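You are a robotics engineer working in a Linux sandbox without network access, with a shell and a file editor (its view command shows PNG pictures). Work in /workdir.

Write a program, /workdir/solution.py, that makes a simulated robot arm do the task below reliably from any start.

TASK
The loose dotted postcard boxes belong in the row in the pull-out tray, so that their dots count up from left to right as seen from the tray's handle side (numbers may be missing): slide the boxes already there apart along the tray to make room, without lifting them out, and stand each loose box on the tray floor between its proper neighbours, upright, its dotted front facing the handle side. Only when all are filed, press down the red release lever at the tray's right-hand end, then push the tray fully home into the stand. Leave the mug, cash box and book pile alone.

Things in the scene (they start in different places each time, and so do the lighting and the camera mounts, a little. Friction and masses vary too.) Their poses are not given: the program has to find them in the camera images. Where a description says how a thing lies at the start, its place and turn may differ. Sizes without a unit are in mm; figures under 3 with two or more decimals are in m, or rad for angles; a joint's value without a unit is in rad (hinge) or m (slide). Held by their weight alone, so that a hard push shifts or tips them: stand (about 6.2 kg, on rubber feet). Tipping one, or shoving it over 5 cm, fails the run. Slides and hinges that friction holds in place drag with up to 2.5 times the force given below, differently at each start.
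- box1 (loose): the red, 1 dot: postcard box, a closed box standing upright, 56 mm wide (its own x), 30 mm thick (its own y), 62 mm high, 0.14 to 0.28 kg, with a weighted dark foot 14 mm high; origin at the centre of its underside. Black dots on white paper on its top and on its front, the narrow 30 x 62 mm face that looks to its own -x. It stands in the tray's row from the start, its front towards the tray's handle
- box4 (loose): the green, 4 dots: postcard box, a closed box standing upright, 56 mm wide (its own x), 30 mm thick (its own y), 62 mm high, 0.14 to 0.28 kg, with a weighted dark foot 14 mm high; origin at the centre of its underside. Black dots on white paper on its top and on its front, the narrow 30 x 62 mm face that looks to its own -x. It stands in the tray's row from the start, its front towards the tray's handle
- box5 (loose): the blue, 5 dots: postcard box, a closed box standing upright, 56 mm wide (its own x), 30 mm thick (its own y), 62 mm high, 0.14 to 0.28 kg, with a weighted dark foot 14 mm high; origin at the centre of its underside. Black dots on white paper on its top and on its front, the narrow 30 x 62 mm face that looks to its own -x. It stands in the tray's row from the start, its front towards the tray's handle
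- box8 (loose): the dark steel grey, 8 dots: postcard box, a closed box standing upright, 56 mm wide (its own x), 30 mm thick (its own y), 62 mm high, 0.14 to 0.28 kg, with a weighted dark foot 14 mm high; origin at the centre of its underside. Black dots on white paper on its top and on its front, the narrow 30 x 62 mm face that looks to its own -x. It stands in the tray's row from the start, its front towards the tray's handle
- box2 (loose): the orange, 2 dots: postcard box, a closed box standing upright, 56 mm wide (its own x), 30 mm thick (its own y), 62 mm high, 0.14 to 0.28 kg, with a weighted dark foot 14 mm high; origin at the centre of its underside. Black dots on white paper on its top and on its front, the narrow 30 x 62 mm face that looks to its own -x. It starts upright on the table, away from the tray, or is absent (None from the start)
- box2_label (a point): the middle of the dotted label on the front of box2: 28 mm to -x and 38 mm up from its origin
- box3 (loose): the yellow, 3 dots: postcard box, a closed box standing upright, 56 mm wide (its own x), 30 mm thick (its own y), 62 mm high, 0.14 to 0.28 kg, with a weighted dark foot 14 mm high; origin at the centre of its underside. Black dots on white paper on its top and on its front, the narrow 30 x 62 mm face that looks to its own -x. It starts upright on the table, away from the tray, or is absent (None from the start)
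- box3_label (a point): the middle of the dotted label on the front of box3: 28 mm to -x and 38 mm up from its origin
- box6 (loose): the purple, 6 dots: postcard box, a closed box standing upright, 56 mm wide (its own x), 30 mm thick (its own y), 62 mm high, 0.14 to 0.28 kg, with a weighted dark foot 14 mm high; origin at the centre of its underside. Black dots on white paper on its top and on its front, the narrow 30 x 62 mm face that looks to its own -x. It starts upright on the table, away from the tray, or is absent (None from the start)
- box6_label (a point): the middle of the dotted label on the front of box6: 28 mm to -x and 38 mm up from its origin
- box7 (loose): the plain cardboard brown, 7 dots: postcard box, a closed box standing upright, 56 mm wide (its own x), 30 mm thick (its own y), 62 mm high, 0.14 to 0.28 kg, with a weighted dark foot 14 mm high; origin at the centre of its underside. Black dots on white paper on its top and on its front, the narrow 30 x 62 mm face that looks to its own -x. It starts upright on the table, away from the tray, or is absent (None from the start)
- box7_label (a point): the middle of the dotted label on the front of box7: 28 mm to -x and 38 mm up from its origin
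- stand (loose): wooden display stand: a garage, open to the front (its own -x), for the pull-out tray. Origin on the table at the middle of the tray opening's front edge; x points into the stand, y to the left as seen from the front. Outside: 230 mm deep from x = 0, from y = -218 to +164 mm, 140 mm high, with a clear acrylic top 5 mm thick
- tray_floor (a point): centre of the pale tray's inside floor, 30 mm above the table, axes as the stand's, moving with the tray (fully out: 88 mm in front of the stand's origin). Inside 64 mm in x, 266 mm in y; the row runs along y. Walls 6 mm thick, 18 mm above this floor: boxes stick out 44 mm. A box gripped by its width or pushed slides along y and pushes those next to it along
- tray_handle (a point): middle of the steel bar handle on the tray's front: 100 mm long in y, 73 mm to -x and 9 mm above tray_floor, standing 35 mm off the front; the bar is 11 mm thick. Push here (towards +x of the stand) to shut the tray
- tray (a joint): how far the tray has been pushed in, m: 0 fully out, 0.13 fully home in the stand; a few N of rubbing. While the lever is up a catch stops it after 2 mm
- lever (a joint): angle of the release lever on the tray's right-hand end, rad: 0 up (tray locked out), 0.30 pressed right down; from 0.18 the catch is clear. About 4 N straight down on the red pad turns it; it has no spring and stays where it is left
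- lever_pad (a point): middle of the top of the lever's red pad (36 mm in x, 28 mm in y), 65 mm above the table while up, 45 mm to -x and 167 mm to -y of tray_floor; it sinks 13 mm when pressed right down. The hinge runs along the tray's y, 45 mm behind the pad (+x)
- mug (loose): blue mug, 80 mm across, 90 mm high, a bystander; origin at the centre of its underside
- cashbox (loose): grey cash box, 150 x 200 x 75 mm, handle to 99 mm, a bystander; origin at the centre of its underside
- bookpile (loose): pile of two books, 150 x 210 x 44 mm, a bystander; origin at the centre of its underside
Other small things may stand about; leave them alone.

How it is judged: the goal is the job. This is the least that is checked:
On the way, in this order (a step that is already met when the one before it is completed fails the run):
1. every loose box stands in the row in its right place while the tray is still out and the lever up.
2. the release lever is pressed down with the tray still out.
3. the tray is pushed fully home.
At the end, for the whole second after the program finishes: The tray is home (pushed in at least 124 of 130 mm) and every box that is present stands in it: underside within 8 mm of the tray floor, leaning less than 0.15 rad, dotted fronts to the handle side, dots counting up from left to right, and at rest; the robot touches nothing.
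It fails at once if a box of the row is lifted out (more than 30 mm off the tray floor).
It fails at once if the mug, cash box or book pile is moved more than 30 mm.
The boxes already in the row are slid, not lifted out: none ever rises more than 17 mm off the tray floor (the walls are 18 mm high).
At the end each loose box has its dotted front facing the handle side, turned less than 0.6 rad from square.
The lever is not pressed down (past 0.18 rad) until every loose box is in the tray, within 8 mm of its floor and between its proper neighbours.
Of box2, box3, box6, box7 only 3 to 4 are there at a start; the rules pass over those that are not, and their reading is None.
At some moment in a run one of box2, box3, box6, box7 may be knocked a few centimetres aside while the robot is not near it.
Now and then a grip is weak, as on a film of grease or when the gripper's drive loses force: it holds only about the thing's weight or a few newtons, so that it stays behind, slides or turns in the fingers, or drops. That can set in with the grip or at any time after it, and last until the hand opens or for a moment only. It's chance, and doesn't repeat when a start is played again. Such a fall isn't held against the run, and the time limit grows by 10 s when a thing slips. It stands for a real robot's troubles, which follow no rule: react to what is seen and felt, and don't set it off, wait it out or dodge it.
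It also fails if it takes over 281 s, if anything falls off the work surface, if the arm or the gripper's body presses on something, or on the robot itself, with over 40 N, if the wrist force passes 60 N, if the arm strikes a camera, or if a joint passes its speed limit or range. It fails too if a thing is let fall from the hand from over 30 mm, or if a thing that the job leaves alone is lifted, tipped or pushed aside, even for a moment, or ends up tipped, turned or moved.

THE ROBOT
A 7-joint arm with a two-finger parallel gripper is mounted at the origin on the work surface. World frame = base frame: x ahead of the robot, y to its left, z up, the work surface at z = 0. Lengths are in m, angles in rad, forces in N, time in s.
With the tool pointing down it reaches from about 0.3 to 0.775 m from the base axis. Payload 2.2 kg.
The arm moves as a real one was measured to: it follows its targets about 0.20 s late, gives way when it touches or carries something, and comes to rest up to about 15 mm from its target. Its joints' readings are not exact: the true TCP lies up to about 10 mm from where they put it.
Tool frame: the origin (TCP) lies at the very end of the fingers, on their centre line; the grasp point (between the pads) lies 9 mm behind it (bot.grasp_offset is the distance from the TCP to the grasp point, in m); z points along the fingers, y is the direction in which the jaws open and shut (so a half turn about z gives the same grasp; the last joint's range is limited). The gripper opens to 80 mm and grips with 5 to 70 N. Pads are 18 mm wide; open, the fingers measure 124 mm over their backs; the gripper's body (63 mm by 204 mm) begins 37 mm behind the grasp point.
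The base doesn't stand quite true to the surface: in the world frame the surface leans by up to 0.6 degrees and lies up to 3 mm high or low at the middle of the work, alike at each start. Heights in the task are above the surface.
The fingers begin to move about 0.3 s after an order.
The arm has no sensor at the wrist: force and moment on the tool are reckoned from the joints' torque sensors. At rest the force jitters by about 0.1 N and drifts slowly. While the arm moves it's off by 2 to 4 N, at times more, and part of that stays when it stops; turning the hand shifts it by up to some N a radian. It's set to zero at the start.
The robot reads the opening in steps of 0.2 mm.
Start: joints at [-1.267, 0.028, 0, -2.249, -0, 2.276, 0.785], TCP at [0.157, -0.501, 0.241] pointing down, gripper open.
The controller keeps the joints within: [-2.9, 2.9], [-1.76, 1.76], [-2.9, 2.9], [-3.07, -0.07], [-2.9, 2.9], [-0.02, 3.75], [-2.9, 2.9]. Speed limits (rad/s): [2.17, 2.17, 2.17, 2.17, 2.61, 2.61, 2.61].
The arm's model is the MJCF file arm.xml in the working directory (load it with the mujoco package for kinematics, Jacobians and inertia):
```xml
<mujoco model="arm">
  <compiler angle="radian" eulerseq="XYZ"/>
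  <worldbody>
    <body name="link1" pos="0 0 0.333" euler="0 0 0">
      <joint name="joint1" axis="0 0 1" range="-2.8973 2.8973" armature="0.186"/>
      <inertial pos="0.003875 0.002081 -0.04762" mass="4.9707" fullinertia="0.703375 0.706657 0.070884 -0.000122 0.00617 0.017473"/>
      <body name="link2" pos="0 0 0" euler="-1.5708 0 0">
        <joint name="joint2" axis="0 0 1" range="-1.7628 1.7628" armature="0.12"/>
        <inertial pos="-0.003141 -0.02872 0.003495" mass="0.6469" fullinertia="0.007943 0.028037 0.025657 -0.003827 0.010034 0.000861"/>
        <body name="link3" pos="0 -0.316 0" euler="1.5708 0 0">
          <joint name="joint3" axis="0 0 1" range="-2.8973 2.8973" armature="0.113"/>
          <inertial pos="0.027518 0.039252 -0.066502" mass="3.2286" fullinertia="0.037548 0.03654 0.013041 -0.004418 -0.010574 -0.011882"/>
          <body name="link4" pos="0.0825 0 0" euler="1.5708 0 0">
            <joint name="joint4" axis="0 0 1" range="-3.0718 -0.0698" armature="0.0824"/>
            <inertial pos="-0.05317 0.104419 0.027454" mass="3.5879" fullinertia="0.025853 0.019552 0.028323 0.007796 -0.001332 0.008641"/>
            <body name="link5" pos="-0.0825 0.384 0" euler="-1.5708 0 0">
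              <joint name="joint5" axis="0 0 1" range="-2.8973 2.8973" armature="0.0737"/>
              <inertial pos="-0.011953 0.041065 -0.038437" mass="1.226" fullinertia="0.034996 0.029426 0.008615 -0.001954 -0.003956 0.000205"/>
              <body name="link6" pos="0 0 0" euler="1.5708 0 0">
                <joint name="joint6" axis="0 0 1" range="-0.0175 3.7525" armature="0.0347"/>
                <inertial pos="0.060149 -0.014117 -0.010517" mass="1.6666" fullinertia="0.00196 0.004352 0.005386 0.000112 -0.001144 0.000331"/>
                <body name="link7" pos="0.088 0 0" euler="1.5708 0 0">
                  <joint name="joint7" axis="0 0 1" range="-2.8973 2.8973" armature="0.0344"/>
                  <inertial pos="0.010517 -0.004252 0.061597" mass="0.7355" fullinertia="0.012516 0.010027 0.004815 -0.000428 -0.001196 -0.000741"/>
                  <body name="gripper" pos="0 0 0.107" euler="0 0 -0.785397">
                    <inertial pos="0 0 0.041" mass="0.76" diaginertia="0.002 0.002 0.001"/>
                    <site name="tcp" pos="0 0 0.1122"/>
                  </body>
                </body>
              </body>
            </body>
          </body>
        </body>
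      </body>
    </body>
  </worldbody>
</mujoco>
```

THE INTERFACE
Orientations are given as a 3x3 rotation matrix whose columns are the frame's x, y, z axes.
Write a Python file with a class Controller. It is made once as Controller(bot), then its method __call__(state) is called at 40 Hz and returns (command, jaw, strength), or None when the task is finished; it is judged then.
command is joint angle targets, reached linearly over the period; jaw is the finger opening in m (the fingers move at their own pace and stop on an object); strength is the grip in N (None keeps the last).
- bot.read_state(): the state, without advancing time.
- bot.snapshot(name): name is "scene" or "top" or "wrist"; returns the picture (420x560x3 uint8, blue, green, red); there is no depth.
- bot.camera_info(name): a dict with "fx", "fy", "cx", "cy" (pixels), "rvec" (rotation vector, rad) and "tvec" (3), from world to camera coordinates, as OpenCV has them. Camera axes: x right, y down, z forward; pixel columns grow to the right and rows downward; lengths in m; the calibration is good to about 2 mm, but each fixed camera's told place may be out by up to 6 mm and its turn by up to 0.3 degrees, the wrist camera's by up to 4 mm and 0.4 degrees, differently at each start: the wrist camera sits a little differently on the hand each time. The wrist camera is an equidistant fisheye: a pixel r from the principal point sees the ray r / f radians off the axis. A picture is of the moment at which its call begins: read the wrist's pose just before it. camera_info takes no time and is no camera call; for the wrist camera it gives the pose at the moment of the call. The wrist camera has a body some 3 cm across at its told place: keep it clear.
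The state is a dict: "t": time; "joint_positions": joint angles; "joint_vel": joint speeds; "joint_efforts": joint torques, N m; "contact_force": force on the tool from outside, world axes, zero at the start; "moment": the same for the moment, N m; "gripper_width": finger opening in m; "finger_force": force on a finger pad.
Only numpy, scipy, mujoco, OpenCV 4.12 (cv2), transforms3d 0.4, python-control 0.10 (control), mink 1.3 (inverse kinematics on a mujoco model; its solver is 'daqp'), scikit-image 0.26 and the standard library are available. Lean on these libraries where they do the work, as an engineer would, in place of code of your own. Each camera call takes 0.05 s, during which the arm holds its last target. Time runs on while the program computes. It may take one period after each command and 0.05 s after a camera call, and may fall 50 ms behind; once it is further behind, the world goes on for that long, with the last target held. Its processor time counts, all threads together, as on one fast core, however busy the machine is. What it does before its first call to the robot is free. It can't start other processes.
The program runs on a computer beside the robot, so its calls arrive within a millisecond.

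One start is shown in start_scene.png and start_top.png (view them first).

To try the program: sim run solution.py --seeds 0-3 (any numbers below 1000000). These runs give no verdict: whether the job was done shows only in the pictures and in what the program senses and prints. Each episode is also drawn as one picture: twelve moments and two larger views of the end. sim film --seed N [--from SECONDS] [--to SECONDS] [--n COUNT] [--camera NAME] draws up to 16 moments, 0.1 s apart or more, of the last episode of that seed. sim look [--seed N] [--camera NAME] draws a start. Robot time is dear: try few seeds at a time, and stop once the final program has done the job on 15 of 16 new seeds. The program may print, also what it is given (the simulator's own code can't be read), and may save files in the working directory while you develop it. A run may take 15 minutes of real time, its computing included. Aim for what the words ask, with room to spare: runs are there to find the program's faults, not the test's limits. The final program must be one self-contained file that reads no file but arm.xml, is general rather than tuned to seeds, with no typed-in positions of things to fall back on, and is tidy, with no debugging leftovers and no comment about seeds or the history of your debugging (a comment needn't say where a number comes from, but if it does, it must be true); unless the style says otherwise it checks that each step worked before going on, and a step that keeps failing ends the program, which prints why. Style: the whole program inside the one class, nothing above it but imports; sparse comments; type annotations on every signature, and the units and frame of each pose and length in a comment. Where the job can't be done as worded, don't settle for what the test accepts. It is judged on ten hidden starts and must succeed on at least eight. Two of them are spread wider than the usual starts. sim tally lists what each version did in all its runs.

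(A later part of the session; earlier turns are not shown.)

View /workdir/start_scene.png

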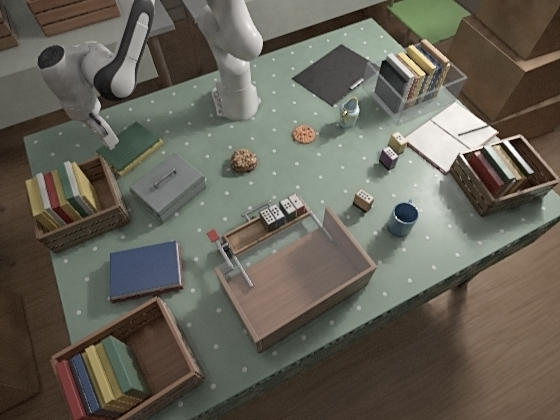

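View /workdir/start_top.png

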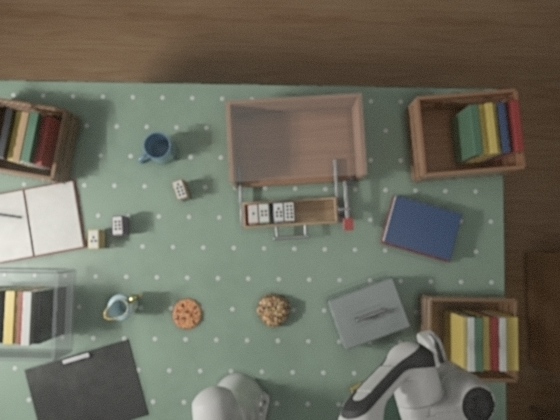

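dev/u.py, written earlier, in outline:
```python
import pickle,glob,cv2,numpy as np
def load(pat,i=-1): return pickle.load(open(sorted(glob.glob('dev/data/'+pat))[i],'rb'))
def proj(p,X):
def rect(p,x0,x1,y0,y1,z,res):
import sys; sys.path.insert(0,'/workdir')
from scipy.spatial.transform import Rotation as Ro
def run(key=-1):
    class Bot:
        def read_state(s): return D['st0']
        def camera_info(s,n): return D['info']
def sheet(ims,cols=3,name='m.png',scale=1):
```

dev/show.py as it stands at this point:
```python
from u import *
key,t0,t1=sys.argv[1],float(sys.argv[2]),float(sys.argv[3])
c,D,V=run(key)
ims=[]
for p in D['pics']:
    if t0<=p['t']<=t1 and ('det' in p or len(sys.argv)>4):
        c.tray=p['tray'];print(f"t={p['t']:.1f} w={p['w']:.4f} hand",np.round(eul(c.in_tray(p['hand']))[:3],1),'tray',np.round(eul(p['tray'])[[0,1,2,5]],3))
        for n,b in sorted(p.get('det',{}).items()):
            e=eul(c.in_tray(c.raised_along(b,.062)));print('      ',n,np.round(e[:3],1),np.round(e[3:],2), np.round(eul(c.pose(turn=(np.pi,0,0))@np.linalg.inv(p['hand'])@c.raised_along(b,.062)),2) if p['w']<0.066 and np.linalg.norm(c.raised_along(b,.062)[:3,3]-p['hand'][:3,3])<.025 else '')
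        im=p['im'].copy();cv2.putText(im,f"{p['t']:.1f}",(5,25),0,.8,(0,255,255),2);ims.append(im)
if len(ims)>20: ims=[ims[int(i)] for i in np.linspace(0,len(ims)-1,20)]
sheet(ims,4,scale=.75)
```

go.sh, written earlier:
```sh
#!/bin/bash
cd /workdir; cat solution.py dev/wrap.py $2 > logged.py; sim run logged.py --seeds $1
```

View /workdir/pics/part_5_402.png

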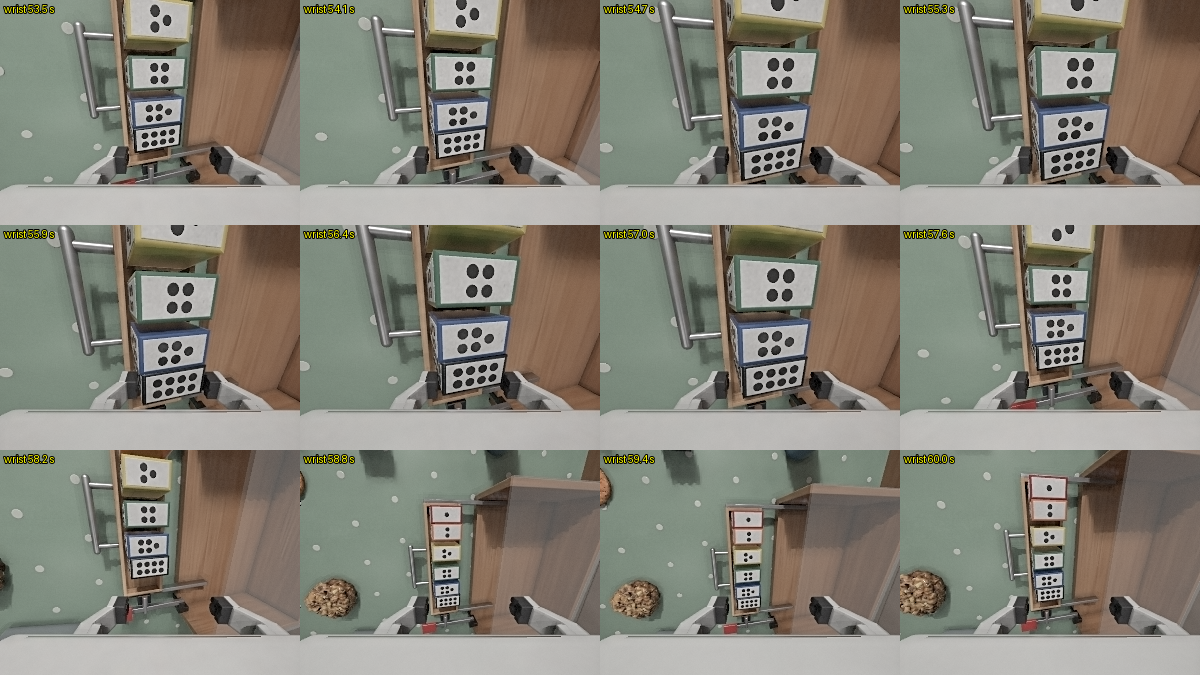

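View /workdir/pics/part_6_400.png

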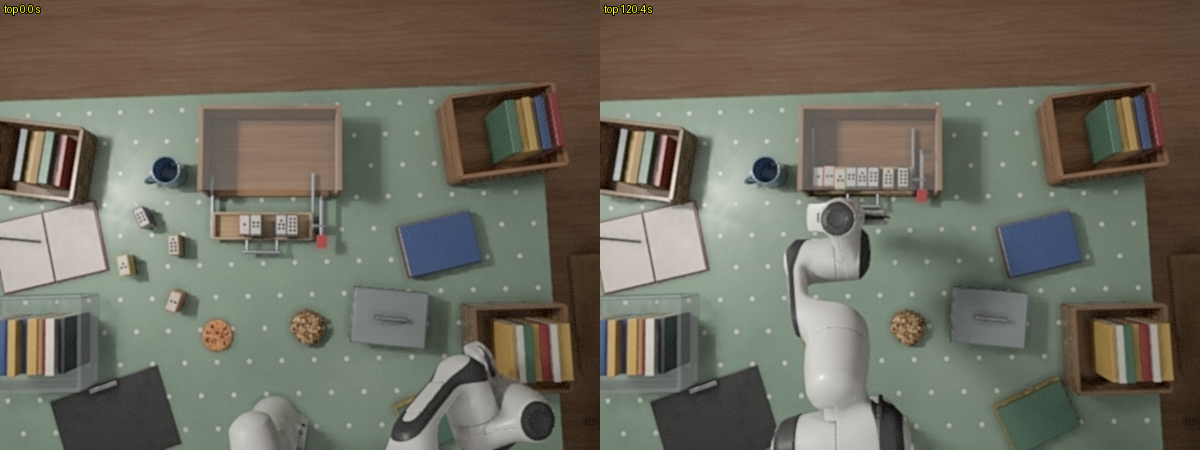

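```bash
cd /workdir && cat > dev/final.py <<'EOF'
from u import *
import subprocess,os
out=[]
for s in sys.argv[1:]:
    f=subprocess.run(['sim','film','--seed',s,'--n','2','--camera','top'],capture_output=True,text=True).stdout.split()[-1]
    im=cv2.imread(f);a,b=im[:,:600],im[:,600:]
    d=cv2.multiply(cv2.absdiff(cv2.GaussianBlur(a,(0,0),.8),cv2.GaussianBlur(b,(0,0),.8)),(4,4,4,0))
    w=cv2.imread(max(glob.glob(f'pics/film_*_{s}.png'),key=os.path.getmtime))[675:,:600]
    row=[x[80:390,40:520].copy() for x in (a,b,d)]+[cv2.resize(w[100:400],(620,310))]
    cv2.putText(row[0],s,(5,20),0,.7,(0,255,255),2);out.append(np.hstack(row))
sheet(out,1)
EOF
python dev/final.py 400 401 402 403; cp m.png m3.png; sim run solution.py --seeds 404-407; python dev/final.py 404 405 406 407
```

View /workdir/m3.png

View /workdir/m.png

```text
seed 404: ran (122.45 s, 4.65 s of it while the program computed)
  peaks (forces smoothed over 0.04 s; joint_speed as a share of its limit): {'wrist_N': 30.41, 'joint_speed': 0.53}
  printed:
       9.0 s  loose boxes: [2, 3, 6, 7]
       9.0 s  sliding box 4 by -90 mm
      20.6 s  filing box 2
      37.1 s  filing box 3
      43.1 s  box 3 slipped or stuck
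      45.3 s  filing box 3
      59.9 s  sliding box 5 by +83 mm
      70.5 s  filing box 6
      89.1 s  filing box 7
     106.1 s  pressing the lever
     110.8 s  the pad sank 12 mm
     110.8 s  shutting the tray
     119.3 s  the tray is 130 mm in
     121.2 s  done
seed 405: ran (106.86 s, 3.41 s of it while the program computed)
  peaks (forces smoothed over 0.04 s; joint_speed as a share of its limit): {'wrist_N': 28.88, 'joint_speed': 0.5}
  printed:
      13.3 s  loose boxes: [2, 3, 7]
      13.3 s  sliding box 4 by -101 mm
      26.0 s  filing box 2
      43.2 s  filing box 3
      60.0 s  sliding box 5 by +85 mm
      70.5 s  filing box 7
      90.2 s  pressing the lever
      95.0 s  the pad sank 14 mm
      95.0 s  shutting the tray
     103.6 s  the tray is 132 mm in
     105.6 s  done
seed 406: ran (110.8 s, 4.33 s of it while the program computed)
  peaks (forces smoothed over 0.04 s; joint_speed as a share of its limit): {'wrist_N': 27.06, 'joint_speed': 0.49}
  printed:
      13.2 s  loose boxes: [2, 6, 7]
      13.2 s  sliding box 4 by -119 mm
      26.6 s  filing box 2
      42.5 s  sliding box 5 by +111 mm
      57.0 s  filing box 6
      74.9 s  filing box 7
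      94.7 s  pressing the lever
      99.0 s  the pad sank 13 mm
      99.0 s  shutting the tray
     107.7 s  the tray is 131 mm in
     109.5 s  done
seed 407: ran (125.97 s, 4.39 s of it while the program computed)
  peaks (forces smoothed over 0.04 s; joint_speed as a share of its limit): {'wrist_N': 27.44, 'joint_speed': 0.58}
  printed:
       9.2 s  loose boxes: [2, 3, 6, 7]
       9.2 s  sliding box 4 by -81 mm
      23.1 s  filing box 2
      40.3 s  filing box 3
      58.0 s  sliding box 5 by +83 mm
      70.0 s  filing box 6
      91.3 s  filing box 7
     109.4 s  pressing the lever
     113.9 s  the pad sank 12 mm
     113.9 s  shutting the tray
     122.8 s  the tray is 133 mm in
     124.7 s  done
seed 404 drawn, picture: /workdir/pics/film_49_404.png
seed 405 drawn, picture: /workdir/pics/film_49_405.png
seed 406 drawn, picture: /workdir/pics/film_49_406.png
seed 407 drawn, picture: /workdir/pics/film_49_407.png
4 run
```

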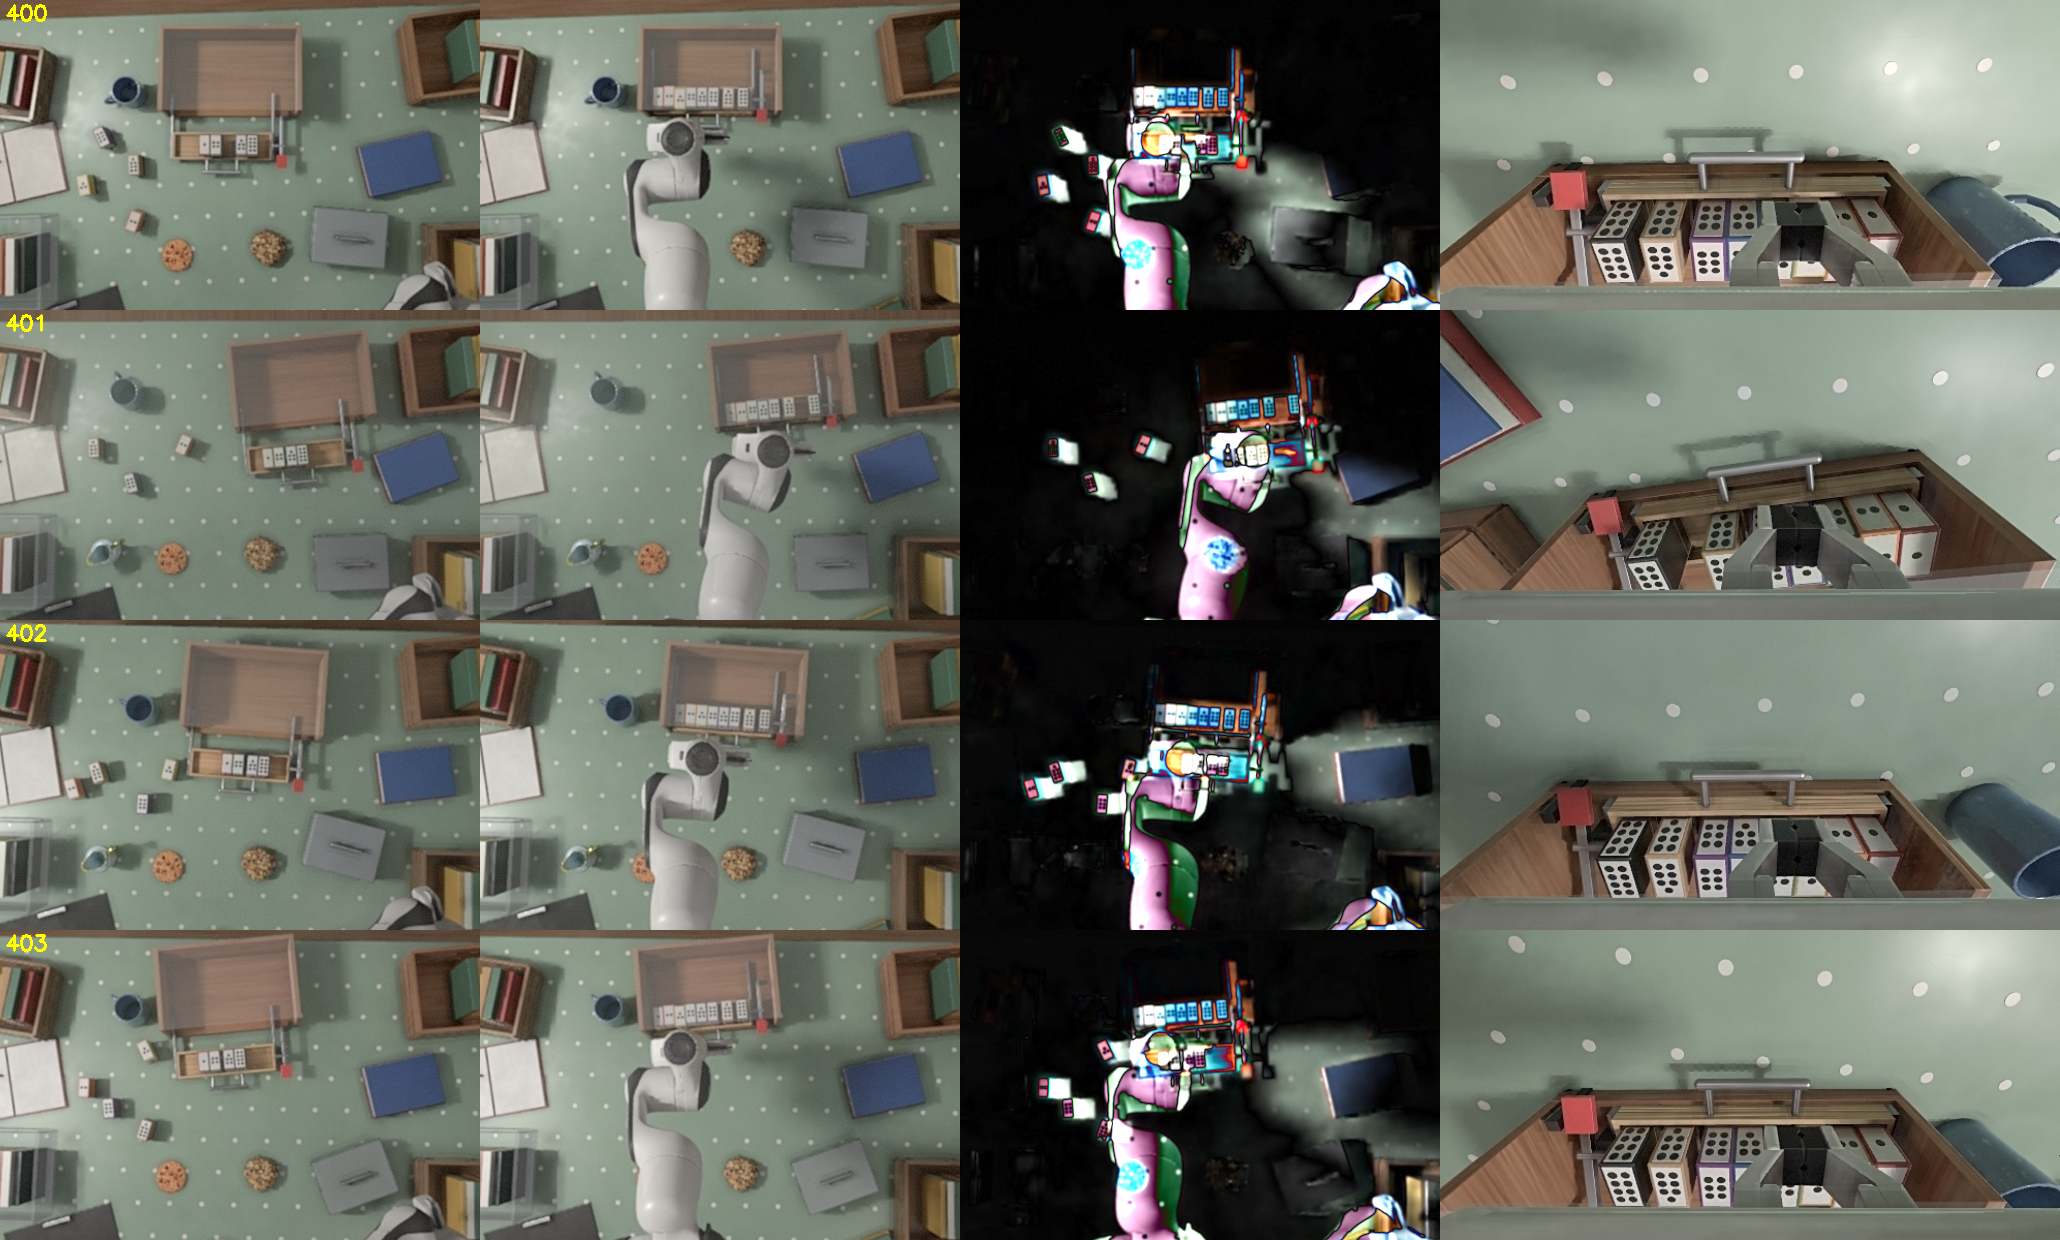

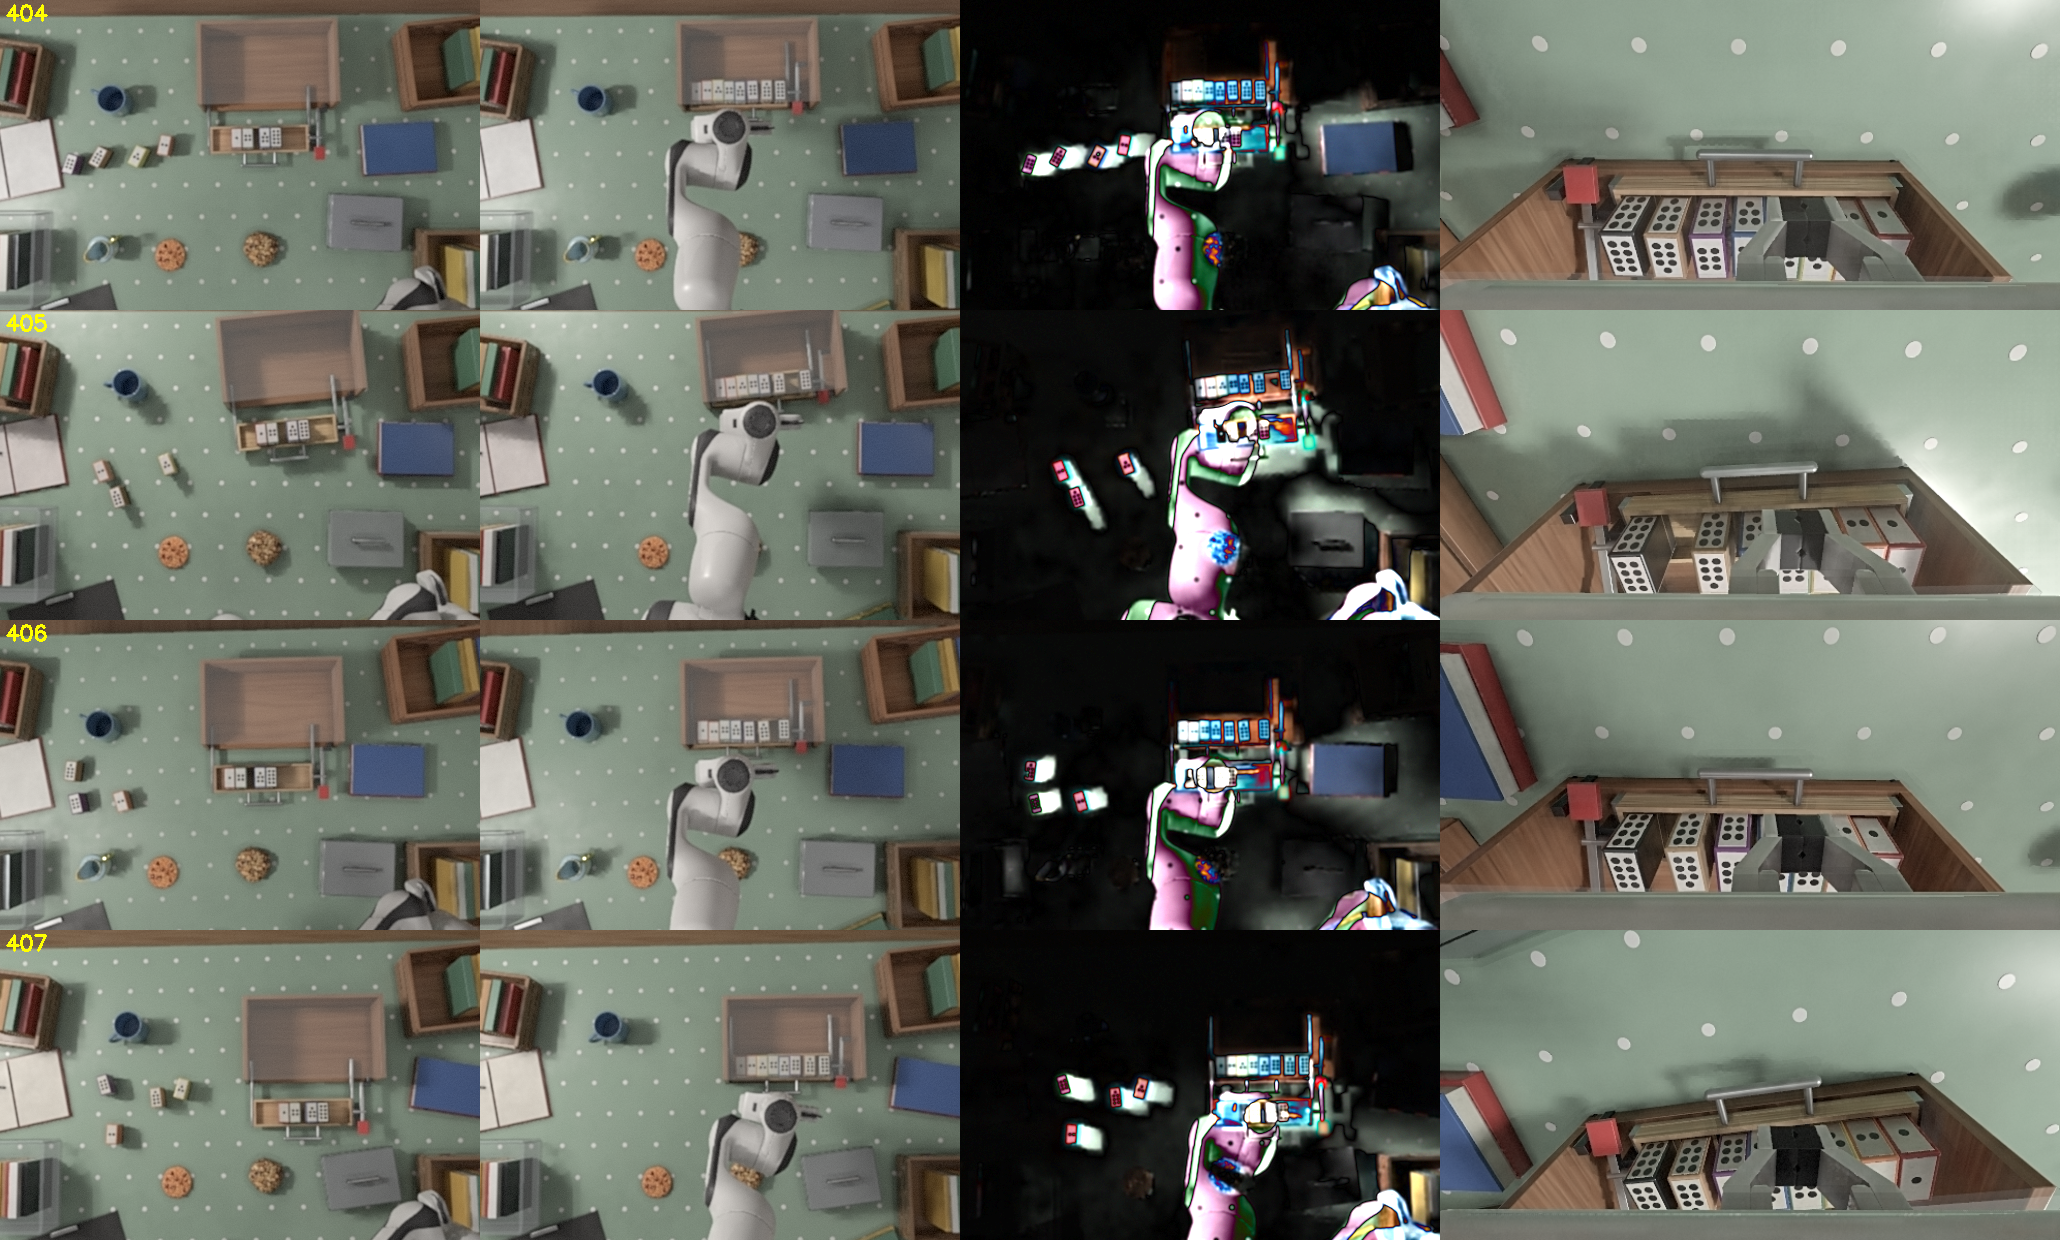

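```bash
cd /workdir && sim run solution.py --seeds 408-411; python dev/final.py 408 409 410 411
```

View /workdir/m.png

```text
seed 408: ran (104.65 s, 4.38 s of it while the program computed)
  peaks (forces smoothed over 0.04 s; joint_speed as a share of its limit): {'wrist_N': 28.4, 'joint_speed': 0.5}
  printed:
      13.3 s  loose boxes: [3, 6, 7]
      13.3 s  sliding box 4 by -117 mm
      23.9 s  filing box 3
      40.5 s  sliding box 5 by +114 mm
      51.9 s  filing box 6
      71.4 s  filing box 7
      88.4 s  pressing the lever
      92.9 s  the pad sank 13 mm
      92.9 s  shutting the tray
     101.5 s  the tray is 131 mm in
     103.3 s  done
seed 409: ran (130.94 s, 4.89 s of it while the program computed)
  peaks (forces smoothed over 0.04 s; joint_speed as a share of its limit): {'wrist_N': 25.33, 'joint_speed': 0.58}
  printed:
       9.4 s  loose boxes: [2, 3, 6, 7]
       9.4 s  sliding box 1 by +81 mm
      20.3 s  filing box 2
      38.5 s  filing box 3
      56.3 s  sliding box 8 by -43 mm
      66.6 s  sliding box 5 by +39 mm
      77.0 s  filing box 6
      96.6 s  filing box 7
     114.2 s  pressing the lever
     119.2 s  the pad sank 14 mm
     119.2 s  shutting the tray
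     127.8 s  the tray is 133 mm in
     129.6 s  done
seed 410: ran (105.29 s, 4.27 s of it while the program computed)
  peaks (forces smoothed over 0.04 s; joint_speed as a share of its limit): {'wrist_N': 26.2, 'joint_speed': 0.51}
  printed:
      13.4 s  loose boxes: [2, 6, 7]
      13.4 s  sliding box 4 by -118 mm
      25.1 s  filing box 2
      43.7 s  sliding box 5 by +111 mm
      54.4 s  filing box 6
      71.2 s  filing box 7
      88.9 s  pressing the lever
      93.2 s  the pad sank 10 mm
      93.2 s  shutting the tray
     102.2 s  the tray is 131 mm in
     104.0 s  done
seed 411: ran (31.65 s, 1.97 s of it while the program computed)
  peaks (forces smoothed over 0.04 s; joint_speed as a share of its limit): {'wrist_N': 14.64, 'joint_speed': 0.57}
  printed:
       8.6 s  loose boxes: [2, 3, 6, 7]
       8.6 s  sliding box 1 by +79 mm
      14.3 s  box 1 slipped or stuck after 56 mm
      17.4 s  sliding box 4 by -91 mm
      30.4 s  giving up: the tray and its row could not be made out
seed 408 drawn, picture: /workdir/pics/film_53_408.png
seed 409 drawn, picture: /workdir/pics/film_53_409.png
seed 410 drawn, picture: /workdir/pics/film_53_410.png
seed 411 drawn, picture: /workdir/pics/film_53_411.png
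4 run
```

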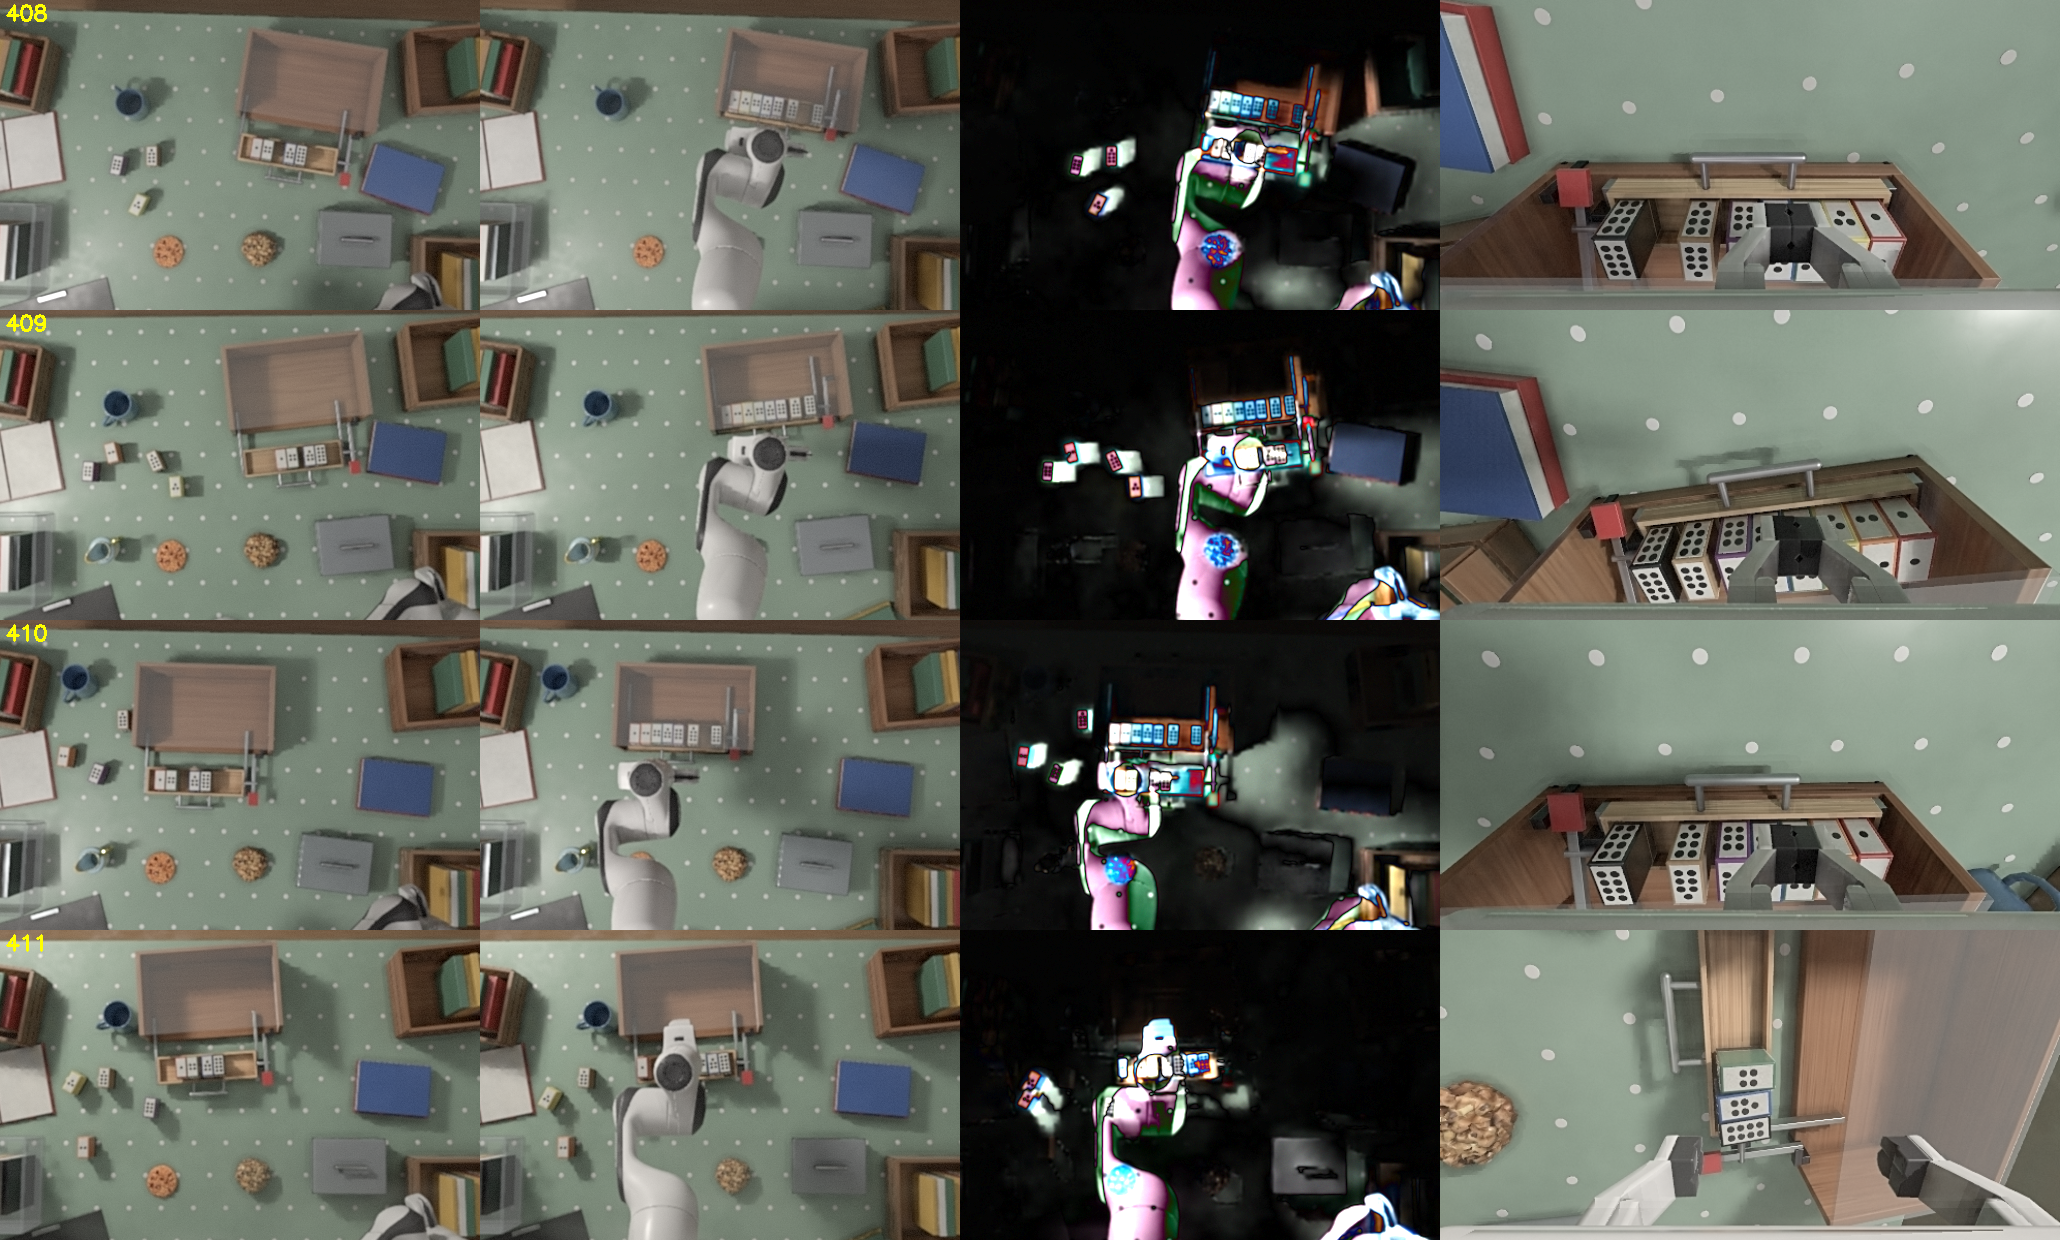

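```bash
cd /workdir && sim film --seed 411 --from 12 --to 30.4 --n 16 --camera wrist; cat > dev/fault3.py <<'EOF'

_B2 = Controller
class Controller(_B2):
    def file(s, n):
        if n==3: raise s.Failure('cut short')
        yield from super().file(n)
EOF
./go.sh 411 dev/fault3.py; ls -t pics/part* | head -1
```

```text
picture: /workdir/pics/part_22_411.png
seed 411: ran (13.11 s, 1.63 s of it while the program computed)
  peaks (forces smoothed over 0.04 s; joint_speed as a share of its limit): {'wrist_N': 2.01, 'joint_speed': 0.57}
  printed:
      11.7 s  giving up: the tray and its row could not be made out
    dev/data/r_1799224331.58.pkl mount [1.4 0.7 1.6]
seed 411 drawn, picture: /workdir/pics/film_54_411.png
1 run
pics/part_22_411.png
```

```bash
cd /workdir && python dev/show.py 331.58 0 20
```

View /workdir/m.png

View /workdir/pics/part_22_411.png

```text
t=1.9 w=0.0800 hand [ 448.5 -217.2  298.5] tray [0. 0. 0. 0.]
       4 [572.8  59.4  90.5] [0.   0.   0.08] 
       5 [576.4  20.1  88.2] [0.   0.   0.08] 
       6 [460.  190.6  50.1] [ 0.   0.  -0.1] 
       8 [578.1 -12.   90.2] [0.   0.   0.07] 
t=3.2 w=0.0800 hand [498.   -0.4 298.9] tray [0. 0. 0. 0.]
       1 [572.2  92.4  88.1] [0.   0.   0.07] 
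       2 [347.7 374.2  51.5] [0.   0.   0.02] 
       4 [574.2  60.9  91.1] [0.   0.   0.07] 
       5 [577.4  18.8  89.2] [0.   0.   0.07] 
       6 [461.2 185.3  56.6] [ 0.    0.   -0.11] 
       7 [547.2 318.   55.5] [ 0.    0.   -0.05] 
       8 [579.1 -11.9  93.3] [0.   0.   0.07] 
t=4.6 w=0.0800 hand [448.8 216.3 299. ] tray [0. 0. 0. 0.]
       1 [574.   90.2  89.2] [0.   0.   0.07] 
       2 [350.1 370.5  56.1] [0.   0.   0.01] 
       3 [533.  404.   67.4] [ 0.34 -0.21 -0.59] 
       4 [574.9  61.5  93.8] [0.   0.   0.07] 
       5 [578.7  17.2  90.5] [0.   0.   0.07] 
       6 [462.7 184.6  60.6] [ 0.    0.   -0.11] 
       7 [549.  316.4  57.9] [ 0.    0.   -0.05] 
       8 [580.1 -11.5  93.3] [0.   0.   0.06] 
t=5.8 w=0.0800 hand [329.1 373.9 298.9] tray [0. 0. 0. 0.]
       2 [352.1 369.5  57.4] [0.   0.   0.01] 
       3 [524.3 408.6  83.3] [ 0.07  0.14 -0.44] 
       6 [463.9 184.7  60.4] [ 0.    0.   -0.12] 
       7 [551.8 315.2  57.9] [ 0.    0.   -0.05] 
t=8.4 w=0.0800 hand [ -5.5  40.5 200. ] tray [576.876  22.59   28.438   0.066]
       1 [ 0.1 68.3 62. ] [0. 0. 0.] 
       4 [-0.2 37.8 64.3] [0. 0. 0.] 
       5 [ 0.1 -4.4 64.3] [ 0.  0. -0.] 
       6 [-104.1  168.3   29.1] [ 0.    0.   -0.17] 
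       8 [ -0.1 -34.4  66.1] [ 0.  0. -0.] 
t=9.3 w=0.0800 hand [ -4.7  19.  199.2] tray [576.876  22.59   30.76    0.066]
       1 [-0.  68.3 58.7] [-0.  0.  0.] 
       4 [-0.4 37.9 62.2] [-0.  0.  0.] 
       5 [ 0.1 -4.8 60.9] [-0.  0.  0.] 
       8 [ -0.4 -34.1  64.3] [-0.  0. -0.] 
t=10.2 w=0.0800 hand [ -5.3  64.2 200.8] tray [576.876  22.59   30.289   0.066]
       1 [ 0.2 68.1 59.9] [0. 0. 0.] 
       4 [-0.3 38.3 63.6] [ 0.  0. -0.] 
       5 [ 0.1 -4.7 62.1] [0. 0. 0.] 
       6 [-104.   168.2   27.9] [ 0.    0.   -0.17] 
       8 [ -0.2 -33.7  65.1] [-0.  0. -0.] 
t=11.5 w=0.0800 hand [ -6.  -18.9 199. ] tray [576.876  22.59   31.154   0.066]
       1 [ 0.  68.5 57.8] [-0.  0.  0.] 
       4 [-0.3 37.6 60.5] [-0.  0.  0.] 
       5 [ 0.1 -4.7 60. ] [-0.  0.  0.] 
       8 [ -0.2 -35.   62.5] [ 0.  0. -0.]
```

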